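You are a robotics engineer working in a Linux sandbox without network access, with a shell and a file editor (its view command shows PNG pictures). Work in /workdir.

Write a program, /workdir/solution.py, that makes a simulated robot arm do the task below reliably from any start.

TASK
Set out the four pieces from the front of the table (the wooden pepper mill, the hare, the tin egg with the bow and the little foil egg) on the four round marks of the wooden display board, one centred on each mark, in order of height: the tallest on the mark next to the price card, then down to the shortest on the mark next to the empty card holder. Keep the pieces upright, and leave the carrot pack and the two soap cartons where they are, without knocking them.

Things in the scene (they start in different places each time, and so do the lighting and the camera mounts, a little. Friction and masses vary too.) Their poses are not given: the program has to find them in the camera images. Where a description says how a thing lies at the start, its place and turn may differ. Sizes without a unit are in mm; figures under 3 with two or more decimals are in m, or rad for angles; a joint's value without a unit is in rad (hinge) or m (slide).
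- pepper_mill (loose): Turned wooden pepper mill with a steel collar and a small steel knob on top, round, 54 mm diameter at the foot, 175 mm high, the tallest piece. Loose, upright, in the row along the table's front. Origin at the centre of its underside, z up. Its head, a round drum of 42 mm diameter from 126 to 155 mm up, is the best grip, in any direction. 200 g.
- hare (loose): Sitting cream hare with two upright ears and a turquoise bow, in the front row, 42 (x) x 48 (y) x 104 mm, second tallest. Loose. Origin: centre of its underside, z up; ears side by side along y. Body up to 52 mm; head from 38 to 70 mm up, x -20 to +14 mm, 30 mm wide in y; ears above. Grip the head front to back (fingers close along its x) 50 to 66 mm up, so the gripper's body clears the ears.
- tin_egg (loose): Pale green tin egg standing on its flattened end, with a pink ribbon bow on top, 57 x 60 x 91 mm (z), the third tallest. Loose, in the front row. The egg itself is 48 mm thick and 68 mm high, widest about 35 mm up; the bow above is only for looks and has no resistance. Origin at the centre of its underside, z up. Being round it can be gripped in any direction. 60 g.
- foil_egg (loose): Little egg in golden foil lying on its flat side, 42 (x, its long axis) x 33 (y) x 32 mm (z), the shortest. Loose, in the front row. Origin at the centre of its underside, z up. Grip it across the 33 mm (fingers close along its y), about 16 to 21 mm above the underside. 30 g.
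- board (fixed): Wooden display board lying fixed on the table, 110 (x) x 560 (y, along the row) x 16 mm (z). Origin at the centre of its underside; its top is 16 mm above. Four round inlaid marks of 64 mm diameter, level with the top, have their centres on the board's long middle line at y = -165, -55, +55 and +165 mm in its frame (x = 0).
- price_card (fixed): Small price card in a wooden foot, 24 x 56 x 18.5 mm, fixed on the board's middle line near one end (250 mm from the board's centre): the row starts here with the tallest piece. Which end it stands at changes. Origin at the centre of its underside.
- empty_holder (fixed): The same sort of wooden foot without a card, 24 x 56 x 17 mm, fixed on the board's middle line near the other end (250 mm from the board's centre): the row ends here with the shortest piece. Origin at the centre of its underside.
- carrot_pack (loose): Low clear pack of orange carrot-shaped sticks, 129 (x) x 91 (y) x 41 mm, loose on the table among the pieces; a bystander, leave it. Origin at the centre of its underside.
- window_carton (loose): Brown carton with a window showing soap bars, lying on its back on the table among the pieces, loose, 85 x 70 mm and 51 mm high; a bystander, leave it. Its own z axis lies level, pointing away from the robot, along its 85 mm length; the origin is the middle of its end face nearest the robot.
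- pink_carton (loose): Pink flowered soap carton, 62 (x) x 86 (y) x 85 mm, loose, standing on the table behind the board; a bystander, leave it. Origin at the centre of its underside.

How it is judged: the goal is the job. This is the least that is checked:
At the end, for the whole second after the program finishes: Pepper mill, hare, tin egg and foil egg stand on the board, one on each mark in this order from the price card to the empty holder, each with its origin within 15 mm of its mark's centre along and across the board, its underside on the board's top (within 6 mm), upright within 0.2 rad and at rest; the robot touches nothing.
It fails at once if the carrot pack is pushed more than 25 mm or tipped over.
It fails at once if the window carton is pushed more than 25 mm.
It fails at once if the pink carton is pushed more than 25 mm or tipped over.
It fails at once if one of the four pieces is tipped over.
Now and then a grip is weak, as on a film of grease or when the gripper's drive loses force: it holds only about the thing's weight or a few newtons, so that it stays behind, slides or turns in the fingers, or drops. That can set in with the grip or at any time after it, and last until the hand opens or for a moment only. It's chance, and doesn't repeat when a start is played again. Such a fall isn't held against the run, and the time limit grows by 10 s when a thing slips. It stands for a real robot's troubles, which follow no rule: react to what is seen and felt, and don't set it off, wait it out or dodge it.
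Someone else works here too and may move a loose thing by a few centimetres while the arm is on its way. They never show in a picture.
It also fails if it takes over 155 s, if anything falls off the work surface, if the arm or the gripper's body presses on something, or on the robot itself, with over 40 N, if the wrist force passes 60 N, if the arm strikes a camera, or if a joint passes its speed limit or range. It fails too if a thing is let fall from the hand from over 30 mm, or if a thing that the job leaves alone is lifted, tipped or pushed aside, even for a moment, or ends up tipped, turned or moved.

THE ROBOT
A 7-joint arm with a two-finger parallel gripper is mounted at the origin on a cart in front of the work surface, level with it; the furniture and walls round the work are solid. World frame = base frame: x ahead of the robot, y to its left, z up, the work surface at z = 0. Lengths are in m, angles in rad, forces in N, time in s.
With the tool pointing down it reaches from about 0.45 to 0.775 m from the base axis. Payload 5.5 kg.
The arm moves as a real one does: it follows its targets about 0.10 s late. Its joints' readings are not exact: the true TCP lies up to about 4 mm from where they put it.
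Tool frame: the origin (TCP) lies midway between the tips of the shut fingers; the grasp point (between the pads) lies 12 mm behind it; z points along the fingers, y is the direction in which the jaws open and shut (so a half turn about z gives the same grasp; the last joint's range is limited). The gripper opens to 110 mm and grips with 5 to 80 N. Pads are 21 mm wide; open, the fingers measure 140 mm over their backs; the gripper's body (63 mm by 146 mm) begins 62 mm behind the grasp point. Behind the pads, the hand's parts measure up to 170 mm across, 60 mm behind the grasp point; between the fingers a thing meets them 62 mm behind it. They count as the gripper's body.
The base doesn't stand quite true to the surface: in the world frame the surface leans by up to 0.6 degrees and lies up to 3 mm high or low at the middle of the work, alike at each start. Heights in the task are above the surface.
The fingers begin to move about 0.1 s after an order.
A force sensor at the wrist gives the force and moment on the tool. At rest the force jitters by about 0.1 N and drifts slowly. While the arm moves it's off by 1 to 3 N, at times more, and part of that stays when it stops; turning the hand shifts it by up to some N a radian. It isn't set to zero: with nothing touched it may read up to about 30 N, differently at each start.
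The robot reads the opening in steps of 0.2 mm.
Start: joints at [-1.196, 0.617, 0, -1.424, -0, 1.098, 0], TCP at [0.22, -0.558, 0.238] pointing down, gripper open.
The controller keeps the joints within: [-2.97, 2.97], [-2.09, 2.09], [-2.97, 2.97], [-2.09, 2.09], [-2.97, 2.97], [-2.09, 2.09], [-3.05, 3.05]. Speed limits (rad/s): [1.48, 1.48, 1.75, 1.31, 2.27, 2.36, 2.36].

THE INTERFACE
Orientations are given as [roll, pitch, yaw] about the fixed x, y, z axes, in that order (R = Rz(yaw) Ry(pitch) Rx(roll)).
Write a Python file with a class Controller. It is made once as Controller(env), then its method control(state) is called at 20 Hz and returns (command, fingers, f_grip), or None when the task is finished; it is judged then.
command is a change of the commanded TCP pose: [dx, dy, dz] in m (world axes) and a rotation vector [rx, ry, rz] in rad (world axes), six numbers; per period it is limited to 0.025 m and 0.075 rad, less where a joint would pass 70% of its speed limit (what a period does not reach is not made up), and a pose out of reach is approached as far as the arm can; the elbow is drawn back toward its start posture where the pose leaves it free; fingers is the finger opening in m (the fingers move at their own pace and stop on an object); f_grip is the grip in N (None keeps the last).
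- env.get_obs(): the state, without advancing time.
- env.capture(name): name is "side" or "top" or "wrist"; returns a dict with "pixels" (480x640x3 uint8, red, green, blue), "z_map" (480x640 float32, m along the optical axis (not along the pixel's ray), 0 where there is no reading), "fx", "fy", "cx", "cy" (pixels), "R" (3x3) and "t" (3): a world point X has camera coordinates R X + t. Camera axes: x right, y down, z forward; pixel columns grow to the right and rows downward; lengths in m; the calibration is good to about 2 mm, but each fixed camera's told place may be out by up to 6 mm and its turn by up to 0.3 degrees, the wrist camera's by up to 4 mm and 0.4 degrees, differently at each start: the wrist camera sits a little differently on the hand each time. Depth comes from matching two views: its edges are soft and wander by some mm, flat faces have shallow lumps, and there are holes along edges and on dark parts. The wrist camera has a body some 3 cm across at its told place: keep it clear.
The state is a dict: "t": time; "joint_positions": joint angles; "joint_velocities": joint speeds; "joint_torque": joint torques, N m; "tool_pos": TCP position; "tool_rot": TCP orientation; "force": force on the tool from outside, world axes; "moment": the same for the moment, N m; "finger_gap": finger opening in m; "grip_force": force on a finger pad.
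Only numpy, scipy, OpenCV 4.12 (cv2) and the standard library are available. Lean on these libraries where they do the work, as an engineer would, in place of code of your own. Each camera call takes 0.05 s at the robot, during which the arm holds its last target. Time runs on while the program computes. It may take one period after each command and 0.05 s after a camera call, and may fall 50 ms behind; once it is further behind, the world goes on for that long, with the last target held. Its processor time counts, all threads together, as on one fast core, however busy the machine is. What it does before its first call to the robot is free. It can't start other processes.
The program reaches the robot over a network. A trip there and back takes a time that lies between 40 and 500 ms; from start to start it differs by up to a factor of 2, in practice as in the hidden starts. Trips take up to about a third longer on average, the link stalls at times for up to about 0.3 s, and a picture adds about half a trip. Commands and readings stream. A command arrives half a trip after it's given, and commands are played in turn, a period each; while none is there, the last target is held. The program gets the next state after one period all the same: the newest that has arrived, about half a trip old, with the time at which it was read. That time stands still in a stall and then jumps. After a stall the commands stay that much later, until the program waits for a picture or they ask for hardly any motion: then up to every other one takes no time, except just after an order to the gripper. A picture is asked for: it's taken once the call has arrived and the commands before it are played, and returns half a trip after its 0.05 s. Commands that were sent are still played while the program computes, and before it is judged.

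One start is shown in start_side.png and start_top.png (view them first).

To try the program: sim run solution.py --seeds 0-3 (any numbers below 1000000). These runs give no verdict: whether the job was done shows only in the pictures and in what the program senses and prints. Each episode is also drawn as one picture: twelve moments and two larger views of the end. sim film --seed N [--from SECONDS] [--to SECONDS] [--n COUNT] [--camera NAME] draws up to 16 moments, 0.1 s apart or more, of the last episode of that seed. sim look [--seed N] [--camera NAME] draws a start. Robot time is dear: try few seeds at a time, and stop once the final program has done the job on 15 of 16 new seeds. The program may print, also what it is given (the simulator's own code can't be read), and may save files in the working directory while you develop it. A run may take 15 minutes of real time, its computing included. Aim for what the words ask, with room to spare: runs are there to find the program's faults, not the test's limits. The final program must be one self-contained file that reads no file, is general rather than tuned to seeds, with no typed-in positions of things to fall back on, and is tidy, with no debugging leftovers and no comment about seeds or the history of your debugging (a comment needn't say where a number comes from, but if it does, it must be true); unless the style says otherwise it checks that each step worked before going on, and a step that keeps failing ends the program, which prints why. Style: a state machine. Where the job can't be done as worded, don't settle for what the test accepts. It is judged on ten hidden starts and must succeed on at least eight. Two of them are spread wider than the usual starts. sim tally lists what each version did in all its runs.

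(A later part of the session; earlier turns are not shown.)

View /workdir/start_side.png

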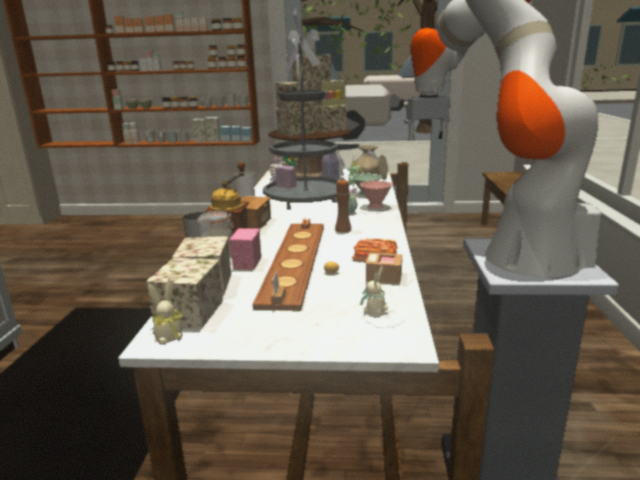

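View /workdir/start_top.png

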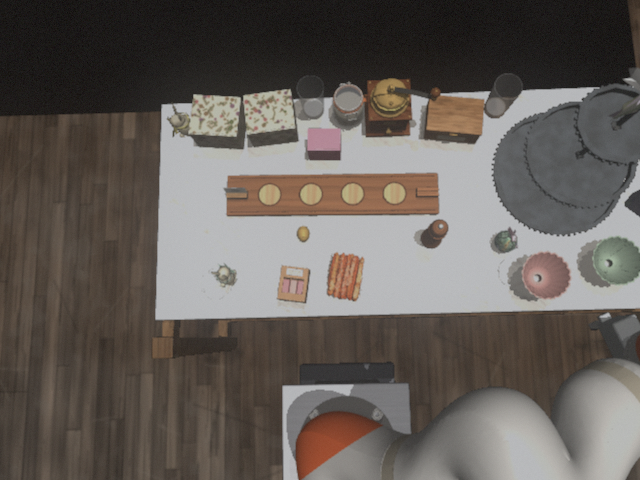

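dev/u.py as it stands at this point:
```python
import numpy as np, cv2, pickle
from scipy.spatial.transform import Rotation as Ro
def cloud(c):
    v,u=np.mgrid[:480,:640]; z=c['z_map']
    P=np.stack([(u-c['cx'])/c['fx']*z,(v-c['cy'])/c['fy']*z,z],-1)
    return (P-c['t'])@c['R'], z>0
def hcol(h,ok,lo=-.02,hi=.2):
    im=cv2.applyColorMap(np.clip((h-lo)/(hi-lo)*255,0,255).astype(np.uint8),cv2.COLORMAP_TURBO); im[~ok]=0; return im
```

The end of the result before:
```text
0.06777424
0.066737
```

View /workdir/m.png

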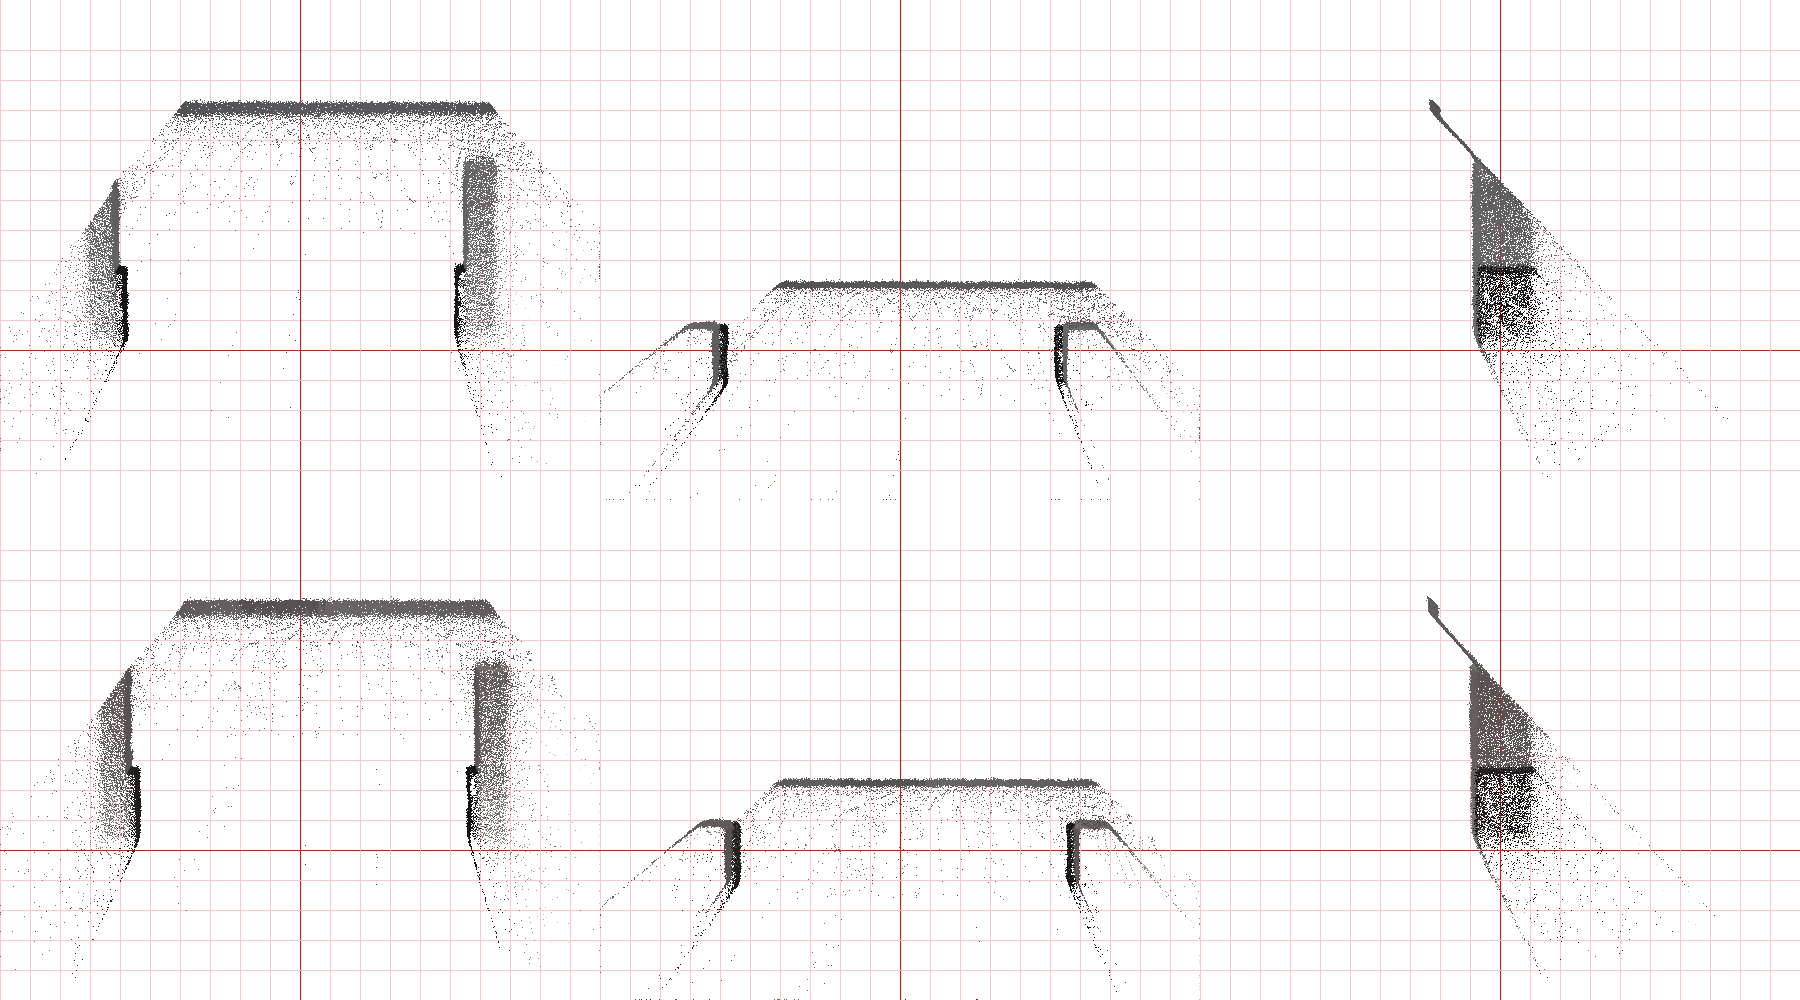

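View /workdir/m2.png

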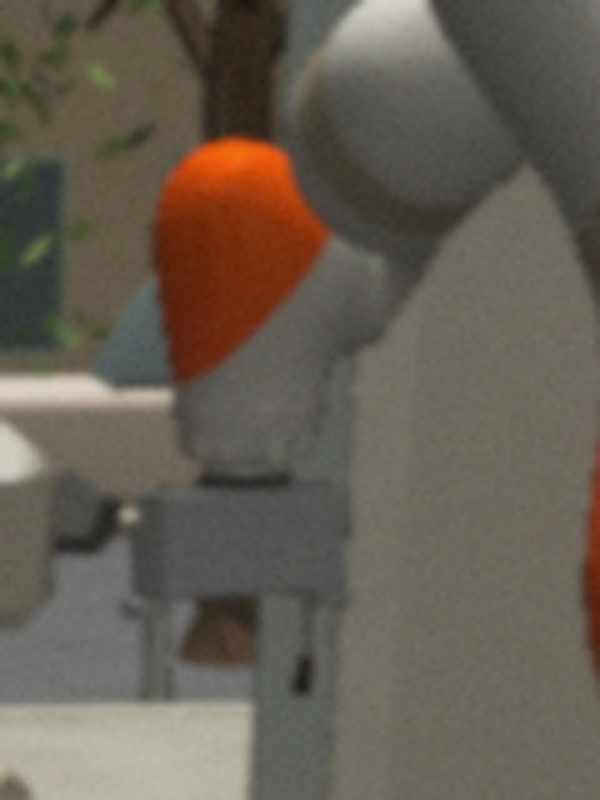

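```bash
cd /workdir; cat > dev/sweep.py <<'E'
import numpy as np, pickle, time
from scipy.spatial.transform import Rotation as Ro
class Controller:
    def __init__(s, env):
        s.env=env; s.g=s.run(); s.d={'views':[]}
    def control(s, st):
        s.st=st
        c=next(s.g,None)
        return None if c is None else (c,0.11,None)
    def move(s,goal):
        d=goal-s.p
        T=max(1.5*np.linalg.norm(d[:3])/0.35,np.sqrt(6*np.linalg.norm(d[:3])/1.0),1.5*abs(d[3])/1.3)
        n=int(T*20)+1; u=np.linspace(0,1,n+1); w=np.diff(3*u*u-2*u**3)
        for k in w: yield np.array([*(d[:3]*k),0,0,d[3]*k])
        s.p=goal; t0=s.st['t']; L=[]
        for i in range(30):
            e=np.linalg.norm(s.st['tool_pos']-goal[:3]); L.append(round(e*1e3,1))
            if e<3e-4 and np.abs(s.st['joint_velocities']).max()<.01: break
            yield np.zeros(6)
        print(round(t0,2),L,s.st['tool_rot'].round(3),s.st['joint_positions'].round(2),s.st['force'].round(1))
    def run(s):
        s.p=np.r_[s.st['tool_pos'],s.st['tool_rot'][2]]
        key=int(abs(s.st['force'][0])*1e4)
        s.d['top']=s.env.capture('top'); s.d['w0']=(s.env.capture('wrist'),s.st)
        for az in np.radians([-46,-26,-6,14,34]):
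            yield from s.move(np.array([.58*np.cos(az),.58*np.sin(az),.32,az+np.pi/2]))
            s.d['views'].append((s.env.capture('wrist'),s.st))
        pickle.dump(s.d,open('/workdir/data/s_%d.pkl'%key,'wb')); print(key)
E
sim run dev/sweep.py --seeds 0-5
```

```text
seed 0: ran (16.37 s)
  peaks (forces smoothed over 0.04 s; joint_speed as a share of its limit): {'wrist_N': 1.95, 'joint_speed': 0.68}
  printed:
    1.82 [np.float64(19.5), np.float64(11.8), np.float64(6.7), np.float64(3.6), np.float64(1.1), np.float64(0.4), np.float64(0.1), np.float64(0.0), np.float64(0.0), np.float64(0.0), np.float64(0.0), np.float64(0.0), np.float64(0.0), np.float64(0.0), np.float64(0.0), np.float64(0.0), np.float64(0.0), np.float64(0.0), np.float64(0.0), np.float64(0.0), np.float64(0.0), np.float64(0.0), np.float64(0.0), np.float64(0.0), np.float64(0.0), np.float64(0.0), np.float64(0.0), np.float64(0.0), np.float64(0.0), np.float64(0.0)] [3.142e+00 2.000e-03 7.680e-01] [-0.74  0.5  -0.09 -1.39  0.05  1.25  1.54] [  9.6  17.3 -30.4]
    4.68 [np.float64(23.4), np.float64(15.2), np.float64(8.7), np.float64(4.1), np.float64(1.8), np.float64(0.5), np.float64(0.2), np.float64(0.0), np.float64(0.0), np.float64(0.0), np.float64(0.0), np.float64(0.0), np.float64(0.0), np.float64(0.0), np.float64(0.0), np.float64(0.0), np.float64(0.0), np.float64(0.0), np.float64(0.0), np.float64(0.0), np.float64(0.0), np.float64(0.0), np.float64(0.0), np.float64(0.0), np.float64(0.0), np.float64(0.0), np.float64(0.0), np.float64(0.0), np.float64(0.0), np.float64(0.0)] [3.142e+00 2.000e-03 1.117e+00] [-0.47  0.5   0.03 -1.39 -0.02  1.25  1.58] [  9.4  17.5 -30.1]
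    7.54 [np.float64(23.4), np.float64(16.5), np.float64(9.7), np.float64(4.7), np.float64(1.9), np.float64(0.6), np.float64(0.2), np.float64(0.0), np.float64(0.0), np.float64(0.0), np.float64(0.0), np.float64(0.0), np.float64(0.0), np.float64(0.0), np.float64(0.0), np.float64(0.0), np.float64(0.0), np.float64(0.0), np.float64(0.0), np.float64(0.0), np.float64(0.0), np.float64(0.0), np.float64(0.0), np.float64(0.0), np.float64(0.0), np.float64(0.0), np.float64(0.0), np.float64(0.0), np.float64(0.0), np.float64(0.0)] [3.142e+00 2.000e-03 1.466e+00] [-0.16  0.5   0.08 -1.39 -0.04  1.25  1.6 ] [  9.8  17.7 -29.7]
    10.39 [np.float64(26.5), np.float64(17.8), np.float64(11.8), np.float64(6.2), np.float64(2.6), np.float64(0.8), np.float64(0.2), np.float64(0.0), np.float64(0.0), np.float64(0.0), np.float64(0.0), np.float64(0.0), np.float64(0.0), np.float64(0.0), np.float64(0.0), np.float64(0.0), np.float64(0.0), np.float64(0.0), np.float64(0.0), np.float64(0.0), np.float64(0.0), np.float64(0.0), np.float64(0.0), np.float64(0.0), np.float64(0.0), np.float64(0.0), np.float64(0.0), np.float64(0.0), np.float64(0.0), np.float64(0.0)] [3.142e+00 2.000e-03 1.815e+00] [ 0.18  0.5   0.1  -1.39 -0.05  1.25  1.61] [  9.5  17.7 -29.9]
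    13.25 [np.float64(24.9), np.float64(15.2), np.float64(9.7), np.float64(5.4), np.float64(1.5), np.float64(0.6), np.float64(0.2), np.float64(0.0), np.float64(0.0), np.float64(0.0), np.float64(0.0), np.float64(0.0), np.float64(0.0), np.float64(0.0), np.float64(0.0), np.float64(0.0), np.float64(0.0), np.float64(0.0), np.float64(0.0), np.float64(0.0), np.float64(0.0), np.float64(0.0), np.float64(0.0), np.float64(0.0), np.float64(0.0), np.float64(0.0), np.float64(0.0), np.float64(0.0), np.float64(0.0), np.float64(0.0)] [-3.142e+00  2.000e-03  2.164e+00] [ 0.52  0.5   0.1  -1.39 -0.05  1.25  1.61] [  8.8  17.8 -29.9]
    92143
seed 1: ran (16.52 s)
  peaks (forces smoothed over 0.04 s; joint_speed as a share of its limit): {'wrist_N': 1.92, 'joint_speed': 0.68}
  printed:
    1.88 [np.float64(20.8), np.float64(14.9), np.float64(9.1), np.float64(4.8), np.float64(1.6), np.float64(0.5), np.float64(0.2), np.float64(0.1), np.float64(0.0), np.float64(0.0), np.float64(0.0), np.float64(0.0), np.float64(0.0), np.float64(0.0), np.float64(0.0), np.float64(0.0), np.float64(0.0), np.float64(0.0), np.float64(0.0), np.float64(0.0), np.float64(0.0), np.float64(0.0), np.float64(0.0), np.float64(0.0), np.float64(0.0), np.float64(0.0), np.float64(0.0), np.float64(0.0), np.float64(0.0), np.float64(0.0)] [-3.142e+00  2.000e-03  7.680e-01] [-0.74  0.5  -0.09 -1.39  0.05  1.25  1.54] [  1.8 -16.5  -8.1]
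    4.75 [np.float64(26.5), np.float64(19.1), np.float64(12.9), np.float64(6.2), np.float64(2.2), np.float64(0.9), np.float64(0.3), np.float64(0.1), np.float64(0.0), np.float64(0.0), np.float64(0.0), np.float64(0.0), np.float64(0.0), np.float64(0.0), np.float64(0.0), np.float64(0.0), np.float64(0.0), np.float64(0.0), np.float64(0.0), np.float64(0.0), np.float64(0.0), np.float64(0.0), np.float64(0.0), np.float64(0.0), np.float64(0.0), np.float64(0.0), np.float64(0.0), np.float64(0.0), np.float64(0.0), np.float64(0.0)] [3.142e+00 2.000e-03 1.117e+00] [-0.47  0.5   0.03 -1.39 -0.02  1.25  1.58] [  2.3 -16.8  -7.4]
    7.62 [np.float64(25.9), np.float64(18.9), np.float64(10.6), np.float64(5.4), np.float64(2.6), np.float64(0.9), np.float64(0.2), np.float64(0.1), np.float64(0.0), np.float64(0.0), np.float64(0.0), np.float64(0.0), np.float64(0.0), np.float64(0.0), np.float64(0.0), np.float64(0.0), np.float64(0.0), np.float64(0.0), np.float64(0.0), np.float64(0.0), np.float64(0.0), np.float64(0.0), np.float64(0.0), np.float64(0.0), np.float64(0.0), np.float64(0.0), np.float64(0.0), np.float64(0.0), np.float64(0.0), np.float64(0.0)] [3.142e+00 2.000e-03 1.466e+00] [-0.16  0.5   0.08 -1.39 -0.04  1.25  1.6 ] [  2.5 -17.   -7.6]
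    10.5 [np.float64(25.9), np.float64(18.9), np.float64(11.7), np.float64(6.2), np.float64(2.6), np.float64(0.9), np.float64(0.2), np.float64(0.1), np.float64(0.0), np.float64(0.0), np.float64(0.0), np.float64(0.0), np.float64(0.0), np.float64(0.0), np.float64(0.0), np.float64(0.0), np.float64(0.0), np.float64(0.0), np.float64(0.0), np.float64(0.0), np.float64(0.0), np.float64(0.0), np.float64(0.0), np.float64(0.0), np.float64(0.0), np.float64(0.0), np.float64(0.0), np.float64(0.0), np.float64(0.0), np.float64(0.0)] [3.142e+00 2.000e-03 1.815e+00] [ 0.18  0.5   0.1  -1.39 -0.05  1.25  1.61] [  3.3 -17.1  -7.8]
    13.38 [np.float64(26.5), np.float64(19.1), np.float64(10.7), np.float64(5.4), np.float64(2.6), np.float64(0.9), np.float64(0.2), np.float64(0.1), np.float64(0.0), np.float64(0.0), np.float64(0.0), np.float64(0.0), np.float64(0.0), np.float64(0.0), np.float64(0.0), np.float64(0.0), np.float64(0.0), np.float64(0.0), np.float64(0.0), np.float64(0.0), np.float64(0.0), np.float64(0.0), np.float64(0.0), np.float64(0.0), np.float64(0.0), np.float64(0.0), np.float64(0.0), np.float64(0.0), np.float64(0.0), np.float64(0.0)] [3.142e+00 2.000e-03 2.164e+00] [ 0.52  0.5   0.1  -1.39 -0.05  1.25  1.61] [  3.1 -16.4  -8. ]
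    26730
seed 2: ran (16.02 s)
  peaks (forces smoothed over 0.04 s; joint_speed as a share of its limit): {'wrist_N': 1.92, 'joint_speed': 0.68}
  printed:
    1.74 [np.float64(14.9), np.float64(9.1), np.float64(4.8), np.float64(1.9), np.float64(0.6), np.float64(0.2), np.float64(0.1), np.float64(0.0), np.float64(0.0), np.float64(0.0), np.float64(0.0), np.float64(0.0), np.float64(0.0), np.float64(0.0), np.float64(0.0), np.float64(0.0), np.float64(0.0), np.float64(0.0), np.float64(0.0), np.float64(0.0), np.float64(0.0), np.float64(0.0), np.float64(0.0), np.float64(0.0), np.float64(0.0), np.float64(0.0), np.float64(0.0), np.float64(0.0), np.float64(0.0), np.float64(0.0)] [3.142e+00 2.000e-03 7.680e-01] [-0.74  0.5  -0.09 -1.39  0.05  1.25  1.54] [ -0.9  -6.9 -25.6]
    4.55 [np.float64(19.2), np.float64(11.8), np.float64(6.2), np.float64(2.6), np.float64(0.9), np.float64(0.3), np.float64(0.1), np.float64(0.0), np.float64(0.0), np.float64(0.0), np.float64(0.0), np.float64(0.0), np.float64(0.0), np.float64(0.0), np.float64(0.0), np.float64(0.0), np.float64(0.0), np.float64(0.0), np.float64(0.0), np.float64(0.0), np.float64(0.0), np.float64(0.0), np.float64(0.0), np.float64(0.0), np.float64(0.0), np.float64(0.0), np.float64(0.0), np.float64(0.0), np.float64(0.0), np.float64(0.0)] [3.142e+00 2.000e-03 1.117e+00] [-0.47  0.5   0.03 -1.39 -0.02  1.25  1.58] [ -0.8  -6.8 -25.5]
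    7.36 [np.float64(19.1), np.float64(11.8), np.float64(6.2), np.float64(2.6), np.float64(0.9), np.float64(0.2), np.float64(0.1), np.float64(0.0), np.float64(0.0), np.float64(0.0), np.float64(0.0), np.float64(0.0), np.float64(0.0), np.float64(0.0), np.float64(0.0), np.float64(0.0), np.float64(0.0), np.float64(0.0), np.float64(0.0), np.float64(0.0), np.float64(0.0), np.float64(0.0), np.float64(0.0), np.float64(0.0), np.float64(0.0), np.float64(0.0), np.float64(0.0), np.float64(0.0), np.float64(0.0), np.float64(0.0)] [3.142e+00 2.000e-03 1.466e+00] [-0.16  0.5   0.08 -1.39 -0.04  1.25  1.6 ] [ -0.8  -7.  -25.7]
    10.16 [np.float64(19.1), np.float64(11.8), np.float64(6.2), np.float64(2.6), np.float64(0.9), np.float64(0.3), np.float64(0.1), np.float64(0.0), np.float64(0.0), np.float64(0.0), np.float64(0.0), np.float64(0.0), np.float64(0.0), np.float64(0.0), np.float64(0.0), np.float64(0.0), np.float64(0.0), np.float64(0.0), np.float64(0.0), np.float64(0.0), np.float64(0.0), np.float64(0.0), np.float64(0.0), np.float64(0.0), np.float64(0.0), np.float64(0.0), np.float64(0.0), np.float64(0.0), np.float64(0.0), np.float64(0.0)] [-3.142e+00  2.000e-03  1.815e+00] [ 0.18  0.5   0.1  -1.39 -0.05  1.25  1.61] [ -0.8  -7.  -25.5]
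    12.97 [np.float64(19.1), np.float64(11.8), np.float64(6.2), np.float64(2.6), np.float64(0.8), np.float64(0.3), np.float64(0.1), np.float64(0.0), np.float64(0.0), np.float64(0.0), np.float64(0.0), np.float64(0.0), np.float64(0.0), np.float64(0.0), np.float64(0.0), np.float64(0.0), np.float64(0.0), np.float64(0.0), np.float64(0.0), np.float64(0.0), np.float64(0.0), np.float64(0.0), np.float64(0.0), np.float64(0.0), np.float64(0.0), np.float64(0.0), np.float64(0.0), np.float64(0.0), np.float64(0.0), np.float64(0.0)] [3.142e+00 2.000e-03 2.164e+00] [ 0.53  0.5   0.1  -1.39 -0.05  1.25  1.61] [ -0.7  -6.7 -25.6]
    6881
seed 3: ran (16.38 s)
  peaks (forces smoothed over 0.04 s; joint_speed as a share of its limit): {'wrist_N': 3.38, 'joint_speed': 0.68}
  printed:
    1.81 [np.float64(19.5), np.float64(12.8), np.float64(6.7), np.float64(3.6), np.float64(1.1), np.float64(0.4), np.float64(0.1), np.float64(0.0), np.float64(0.0), np.float64(0.0), np.float64(0.0), np.float64(0.0), np.float64(0.0), np.float64(0.0), np.float64(0.0), np.float64(0.0), np.float64(0.0), np.float64(0.0), np.float64(0.0), np.float64(0.0), np.float64(0.0), np.float64(0.0), np.float64(0.0), np.float64(0.0), np.float64(0.0), np.float64(0.0), np.float64(0.0), np.float64(0.0), np.float64(0.0), np.float64(0.0)] [-3.142e+00  2.000e-03  7.680e-01] [-0.74  0.5  -0.09 -1.39  0.05  1.25  1.54] [ 8.1 -0.5  0.2]
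    4.65 [np.float64(24.9), np.float64(16.5), np.float64(8.7), np.float64(4.1), np.float64(1.5), np.float64(0.5), np.float64(0.1), np.float64(0.0), np.float64(0.0), np.float64(0.0), np.float64(0.0), np.float64(0.0), np.float64(0.0), np.float64(0.0), np.float64(0.0), np.float64(0.0), np.float64(0.0), np.float64(0.0), np.float64(0.0), np.float64(0.0), np.float64(0.0), np.float64(0.0), np.float64(0.0), np.float64(0.0), np.float64(0.0), np.float64(0.0), np.float64(0.0), np.float64(0.0), np.float64(0.0), np.float64(0.0)] [3.142e+00 2.000e-03 1.117e+00] [-0.47  0.5   0.03 -1.39 -0.02  1.25  1.58] [ 8.5 -0.6 -0.1]
    7.5 [np.float64(25.4), np.float64(19.0), np.float64(13.0), np.float64(6.7), np.float64(3.0), np.float64(1.0), np.float64(0.3), np.float64(0.1), np.float64(0.0), np.float64(0.0), np.float64(0.0), np.float64(0.0), np.float64(0.0), np.float64(0.0), np.float64(0.0), np.float64(0.0), np.float64(0.0), np.float64(0.0), np.float64(0.0), np.float64(0.0), np.float64(0.0), np.float64(0.0), np.float64(0.0), np.float64(0.0), np.float64(0.0), np.float64(0.0), np.float64(0.0), np.float64(0.0), np.float64(0.0), np.float64(0.0)] [3.142e+00 2.000e-03 1.466e+00] [-0.16  0.5   0.08 -1.39 -0.04  1.25  1.6 ] [ 8.6 -0.4  0.1]
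    10.39 [np.float64(23.4), np.float64(16.5), np.float64(8.7), np.float64(4.8), np.float64(1.8), np.float64(0.5), np.float64(0.1), np.float64(0.0), np.float64(0.0), np.float64(0.0), np.float64(0.0), np.float64(0.0), np.float64(0.0), np.float64(0.0), np.float64(0.0), np.float64(0.0), np.float64(0.0), np.float64(0.0), np.float64(0.0), np.float64(0.0), np.float64(0.0), np.float64(0.0), np.float64(0.0), np.float64(0.0), np.float64(0.0), np.float64(0.0), np.float64(0.0), np.float64(0.0), np.float64(0.0), np.float64(0.0)] [3.142e+00 2.000e-03 1.815e+00] [ 0.18  0.5   0.1  -1.39 -0.05  1.25  1.61] [ 8.4 -0.3  0.3]
    13.24 [np.float64(28.7), np.float64(18.9), np.float64(11.7), np.float64(6.9), np.float64(2.6), np.float64(0.8), np.float64(0.2), np.float64(0.1), np.float64(0.0), np.float64(0.0), np.float64(0.0), np.float64(0.0), np.float64(0.0), np.float64(0.0), np.float64(0.0), np.float64(0.0), np.float64(0.0), np.float64(0.0), np.float64(0.0), np.float64(0.0), np.float64(0.0), np.float64(0.0), np.float64(0.0), np.float64(0.0), np.float64(0.0), np.float64(0.0), np.float64(0.0), np.float64(0.0), np.float64(0.0), np.float64(0.0)] [-3.142e+00  2.000e-03  2.164e+00] [ 0.52  0.5   0.1  -1.39 -0.05  1.25  1.61] [8.4 0.  0.1]
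    83806
seed 4: ran (17.01 s)
  peaks (forces smoothed over 0.04 s; joint_speed as a share of its limit): {'wrist_N': 3.03, 'joint_speed': 0.68}
  printed:
    1.95 [np.float64(26.1), np.float64(19.5), np.float64(11.8), np.float64(6.7), np.float64(3.1), np.float64(1.1), np.float64(0.5), np.float64(0.1), np.float64(0.0), np.float64(0.0), np.float64(0.0), np.float64(0.0), np.float64(0.0), np.float64(0.0), np.float64(0.0), np.float64(0.0), np.float64(0.0), np.float64(0.0), np.float64(0.0), np.float64(0.0), np.float64(0.0), np.float64(0.0), np.float64(0.0), np.float64(0.0), np.float64(0.0), np.float64(0.0), np.float64(0.0), np.float64(0.0), np.float64(0.0), np.float64(0.0)] [-3.142e+00  2.000e-03  7.680e-01] [-0.74  0.5  -0.1  -1.39  0.05  1.25  1.54] [-20.7  -1.   -6.1]
    4.87 [np.float64(72.8), np.float64(60.0), np.float64(49.8), np.float64(36.6), np.float64(26.5), np.float64(19.2), np.float64(10.7), np.float64(6.2), np.float64(2.2), np.float64(0.8), np.float64(0.2), np.float64(0.1), np.float64(0.0), np.float64(0.0), np.float64(0.0), np.float64(0.0), np.float64(0.0), np.float64(0.0), np.float64(0.0), np.float64(0.0), np.float64(0.0), np.float64(0.0), np.float64(0.0), np.float64(0.0), np.float64(0.0), np.float64(0.0), np.float64(0.0), np.float64(0.0), np.float64(0.0), np.float64(0.0)] [-3.142e+00  2.000e-03  1.117e+00] [-0.48  0.5   0.03 -1.39 -0.02  1.25  1.58] [-20.7  -1.1  -6.3]
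    7.94 [np.float64(34.8), np.float64(23.4), np.float64(15.2), np.float64(8.7), np.float64(4.1), np.float64(1.5), np.float64(0.5), np.float64(0.2), np.float64(0.0), np.float64(0.0), np.float64(0.0), np.float64(0.0), np.float64(0.0), np.float64(0.0), np.float64(0.0), np.float64(0.0), np.float64(0.0), np.float64(0.0), np.float64(0.0), np.float64(0.0), np.float64(0.0), np.float64(0.0), np.float64(0.0), np.float64(0.0), np.float64(0.0), np.float64(0.0), np.float64(0.0), np.float64(0.0), np.float64(0.0), np.float64(0.0)] [-3.142e+00  2.000e-03  1.466e+00] [-0.16  0.5   0.08 -1.39 -0.04  1.25  1.6 ] [-20.7  -1.   -6.4]
    10.88 [np.float64(33.1), np.float64(24.9), np.float64(15.2), np.float64(8.7), np.float64(4.2), np.float64(1.5), np.float64(0.5), np.float64(0.1), np.float64(0.1), np.float64(0.0), np.float64(0.0), np.float64(0.0), np.float64(0.0), np.float64(0.0), np.float64(0.0), np.float64(0.0), np.float64(0.0), np.float64(0.0), np.float64(0.0), np.float64(0.0), np.float64(0.0), np.float64(0.0), np.float64(0.0), np.float64(0.0), np.float64(0.0), np.float64(0.0), np.float64(0.0), np.float64(0.0), np.float64(0.0), np.float64(0.0)] [3.142e+00 2.000e-03 1.815e+00] [ 0.18  0.5   0.1  -1.39 -0.05  1.25  1.61] [-20.8  -1.5  -6.1]
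    13.8 [np.float64(33.1), np.float64(23.4), np.float64(16.5), np.float64(9.7), np.float64(4.2), np.float64(1.8), np.float64(0.6), np.float64(0.2), np.float64(0.0), np.float64(0.0), np.float64(0.0), np.float64(0.0), np.float64(0.0), np.float64(0.0), np.float64(0.0), np.float64(0.0), np.float64(0.0), np.float64(0.0), np.float64(0.0), np.float64(0.0), np.float64(0.0), np.float64(0.0), np.float64(0.0), np.float64(0.0), np.float64(0.0), np.float64(0.0), np.float64(0.0), np.float64(0.0), np.float64(0.0), np.float64(0.0)] [-3.142e+00  2.000e-03  2.164e+00] [ 0.52  0.5   0.1  -1.39 -0.05  1.25  1.61] [-20.3  -1.4  -6.6]
    208315
seed 5: ran (16.68 s)
  peaks (forces smoothed over 0.04 s; joint_speed as a share of its limit): {'wrist_N': 1.9, 'joint_speed': 0.68}
  printed:
    1.9 [np.float64(23.4), np.float64(16.0), np.float64(10.9), np.float64(5.4), np.float64(2.3), np.float64(0.8), np.float64(0.3), np.float64(0.1), np.float64(0.0), np.float64(0.0), np.float64(0.0), np.float64(0.0), np.float64(0.0), np.float64(0.0), np.float64(0.0), np.float64(0.0), np.float64(0.0), np.float64(0.0), np.float64(0.0), np.float64(0.0), np.float64(0.0), np.float64(0.0), np.float64(0.0), np.float64(0.0), np.float64(0.0), np.float64(0.0), np.float64(0.0), np.float64(0.0), np.float64(0.0), np.float64(0.0)] [3.142e+00 2.000e-03 7.680e-01] [-0.74  0.5  -0.1  -1.39  0.05  1.25  1.54] [  4.4 -21.3  -3.9]
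    4.79 [np.float64(29.8), np.float64(19.7), np.float64(13.7), np.float64(6.9), np.float64(3.0), np.float64(1.0), np.float64(0.3), np.float64(0.1), np.float64(0.0), np.float64(0.0), np.float64(0.0), np.float64(0.0), np.float64(0.0), np.float64(0.0), np.float64(0.0), np.float64(0.0), np.float64(0.0), np.float64(0.0), np.float64(0.0), np.float64(0.0), np.float64(0.0), np.float64(0.0), np.float64(0.0), np.float64(0.0), np.float64(0.0), np.float64(0.0), np.float64(0.0), np.float64(0.0), np.float64(0.0), np.float64(0.0)] [-3.142e+00  2.000e-03  1.117e+00] [-0.47  0.5   0.03 -1.39 -0.02  1.25  1.58] [  4.7 -21.3  -3.8]
    7.7 [np.float64(29.4), np.float64(20.4), np.float64(12.8), np.float64(7.8), np.float64(3.5), np.float64(1.0), np.float64(0.3), np.float64(0.1), np.float64(0.0), np.float64(0.0), np.float64(0.0), np.float64(0.0), np.float64(0.0), np.float64(0.0), np.float64(0.0), np.float64(0.0), np.float64(0.0), np.float64(0.0), np.float64(0.0), np.float64(0.0), np.float64(0.0), np.float64(0.0), np.float64(0.0), np.float64(0.0), np.float64(0.0), np.float64(0.0), np.float64(0.0), np.float64(0.0), np.float64(0.0), np.float64(0.0)] [-3.142e+00  2.000e-03  1.466e+00] [-0.16  0.5   0.08 -1.39 -0.04  1.25  1.6 ] [  4.7 -21.   -3.9]
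    10.6 [np.float64(29.7), np.float64(20.5), np.float64(14.0), np.float64(7.0), np.float64(3.6), np.float64(1.3), np.float64(0.4), np.float64(0.1), np.float64(0.0), np.float64(0.0), np.float64(0.0), np.float64(0.0), np.float64(0.0), np.float64(0.0), np.float64(0.0), np.float64(0.0), np.float64(0.0), np.float64(0.0), np.float64(0.0), np.float64(0.0), np.float64(0.0), np.float64(0.0), np.float64(0.0), np.float64(0.0), np.float64(0.0), np.float64(0.0), np.float64(0.0), np.float64(0.0), np.float64(0.0), np.float64(0.0)] [3.142e+00 2.000e-03 1.815e+00] [ 0.18  0.5   0.1  -1.39 -0.05  1.25  1.61] [  4.5 -21.3  -4.2]
    13.51 [np.float64(29.7), np.float64(20.5), np.float64(12.9), np.float64(7.0), np.float64(3.6), np.float64(1.0), np.float64(0.4), np.float64(0.1), np.float64(0.0), np.float64(0.0), np.float64(0.0), np.float64(0.0), np.float64(0.0), np.float64(0.0), np.float64(0.0), np.float64(0.0), np.float64(0.0), np.float64(0.0), np.float64(0.0), np.float64(0.0), np.float64(0.0), np.float64(0.0), np.float64(0.0), np.float64(0.0), np.float64(0.0), np.float64(0.0), np.float64(0.0), np.float64(0.0), np.float64(0.0), np.float64(0.0)] [-3.142e+00  2.000e-03  2.164e+00] [ 0.52  0.5   0.1  -1.39 -0.05  1.25  1.61] [  4.5 -21.1  -3.8]
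    41067
seed 0 drawn, picture: /workdir/pics/film_8_0.png
seed 1 drawn, picture: /workdir/pics/film_8_1.png
seed 2 drawn, picture: /workdir/pics/film_8_2.png
seed 3 drawn, picture: /workdir/pics/film_8_3.png
seed 4 drawn, picture: /workdir/pics/film_8_4.png
seed 5 drawn, picture: /workdir/pics/film_8_5.png
6 run
```

```bash
cd /workdir/dev; for p in 92143:0 26730:1 6881:2 83806:3 208315:4 41067:5; do mv ../data/s_${p%:*}.pkl ../data/sweep${p#*:}.pkl; done; python3 -c "
from u import *
d=pickle.load(open('../data/sweep0.pkl','rb'))
rows=[]
for c,st in d['views'][:]:
    P,ok=cloud(c); print(st['joint_velocities'].round(3))
    rows.append(np.vstack([c['pixels'][...,::-1],hcol(P[...,2],ok)]))
cv2.imwrite('../m.png',np.hstack(rows[:3]))
# ortho
outs=[]
for s in (0,1,2):
    d=pickle.load(open(f'../data/sweep{s}.pkl','rb'))
    H=np.full((450,900),-1.);C=np.zeros((450,900,3),np.uint8)
    for c,st in d['views']:
        P,ok=cloud(c); z=c['z_map']; g=cv2.morphologyEx(np.where(ok,z,cv2.medianBlur(z,3)),cv2.MORPH_GRADIENT,np.ones((3,3)))
        ok&=(P[...,2]<.26)&(g<.008); Q=P[ok]; col=c['pixels'][ok][:,::-1]
        i=((1.0-Q[:,0])/.0015).astype(int); j=((.62-Q[:,1])/.0015).astype(int); m=(i>=0)&(i<450)&(j>=0)&(j<900)
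        i,j,Q,col=i[m],j[m],Q[m],col[m]; o=np.argsort(Q[:,2]); i,j,Q,col=i[o],j[o],Q[o],col[o]
        m=Q[:,2]>H[i,j]; H[i[m],j[m]]=Q[m,2]; C[i[m],j[m]]=col[m]
    outs.append(np.hstack([C,hcol(H,H>-1)]))
cv2.imwrite('../m2.png',np.vstack(outs))
"
```

View /workdir/m.png

View /workdir/m2.png

```text
[-0.023 -0.001  0.034 -0.    -0.016 -0.002  0.013]
[ 0.009 -0.001 -0.011  0.001  0.007  0.001 -0.006]
[ 0.019 -0.    -0.029 -0.     0.014  0.    -0.012]
[ 0.023 -0.    -0.037  0.001  0.019 -0.001 -0.013]
[ 0.025 -0.    -0.039  0.001  0.02   0.001 -0.015]
```

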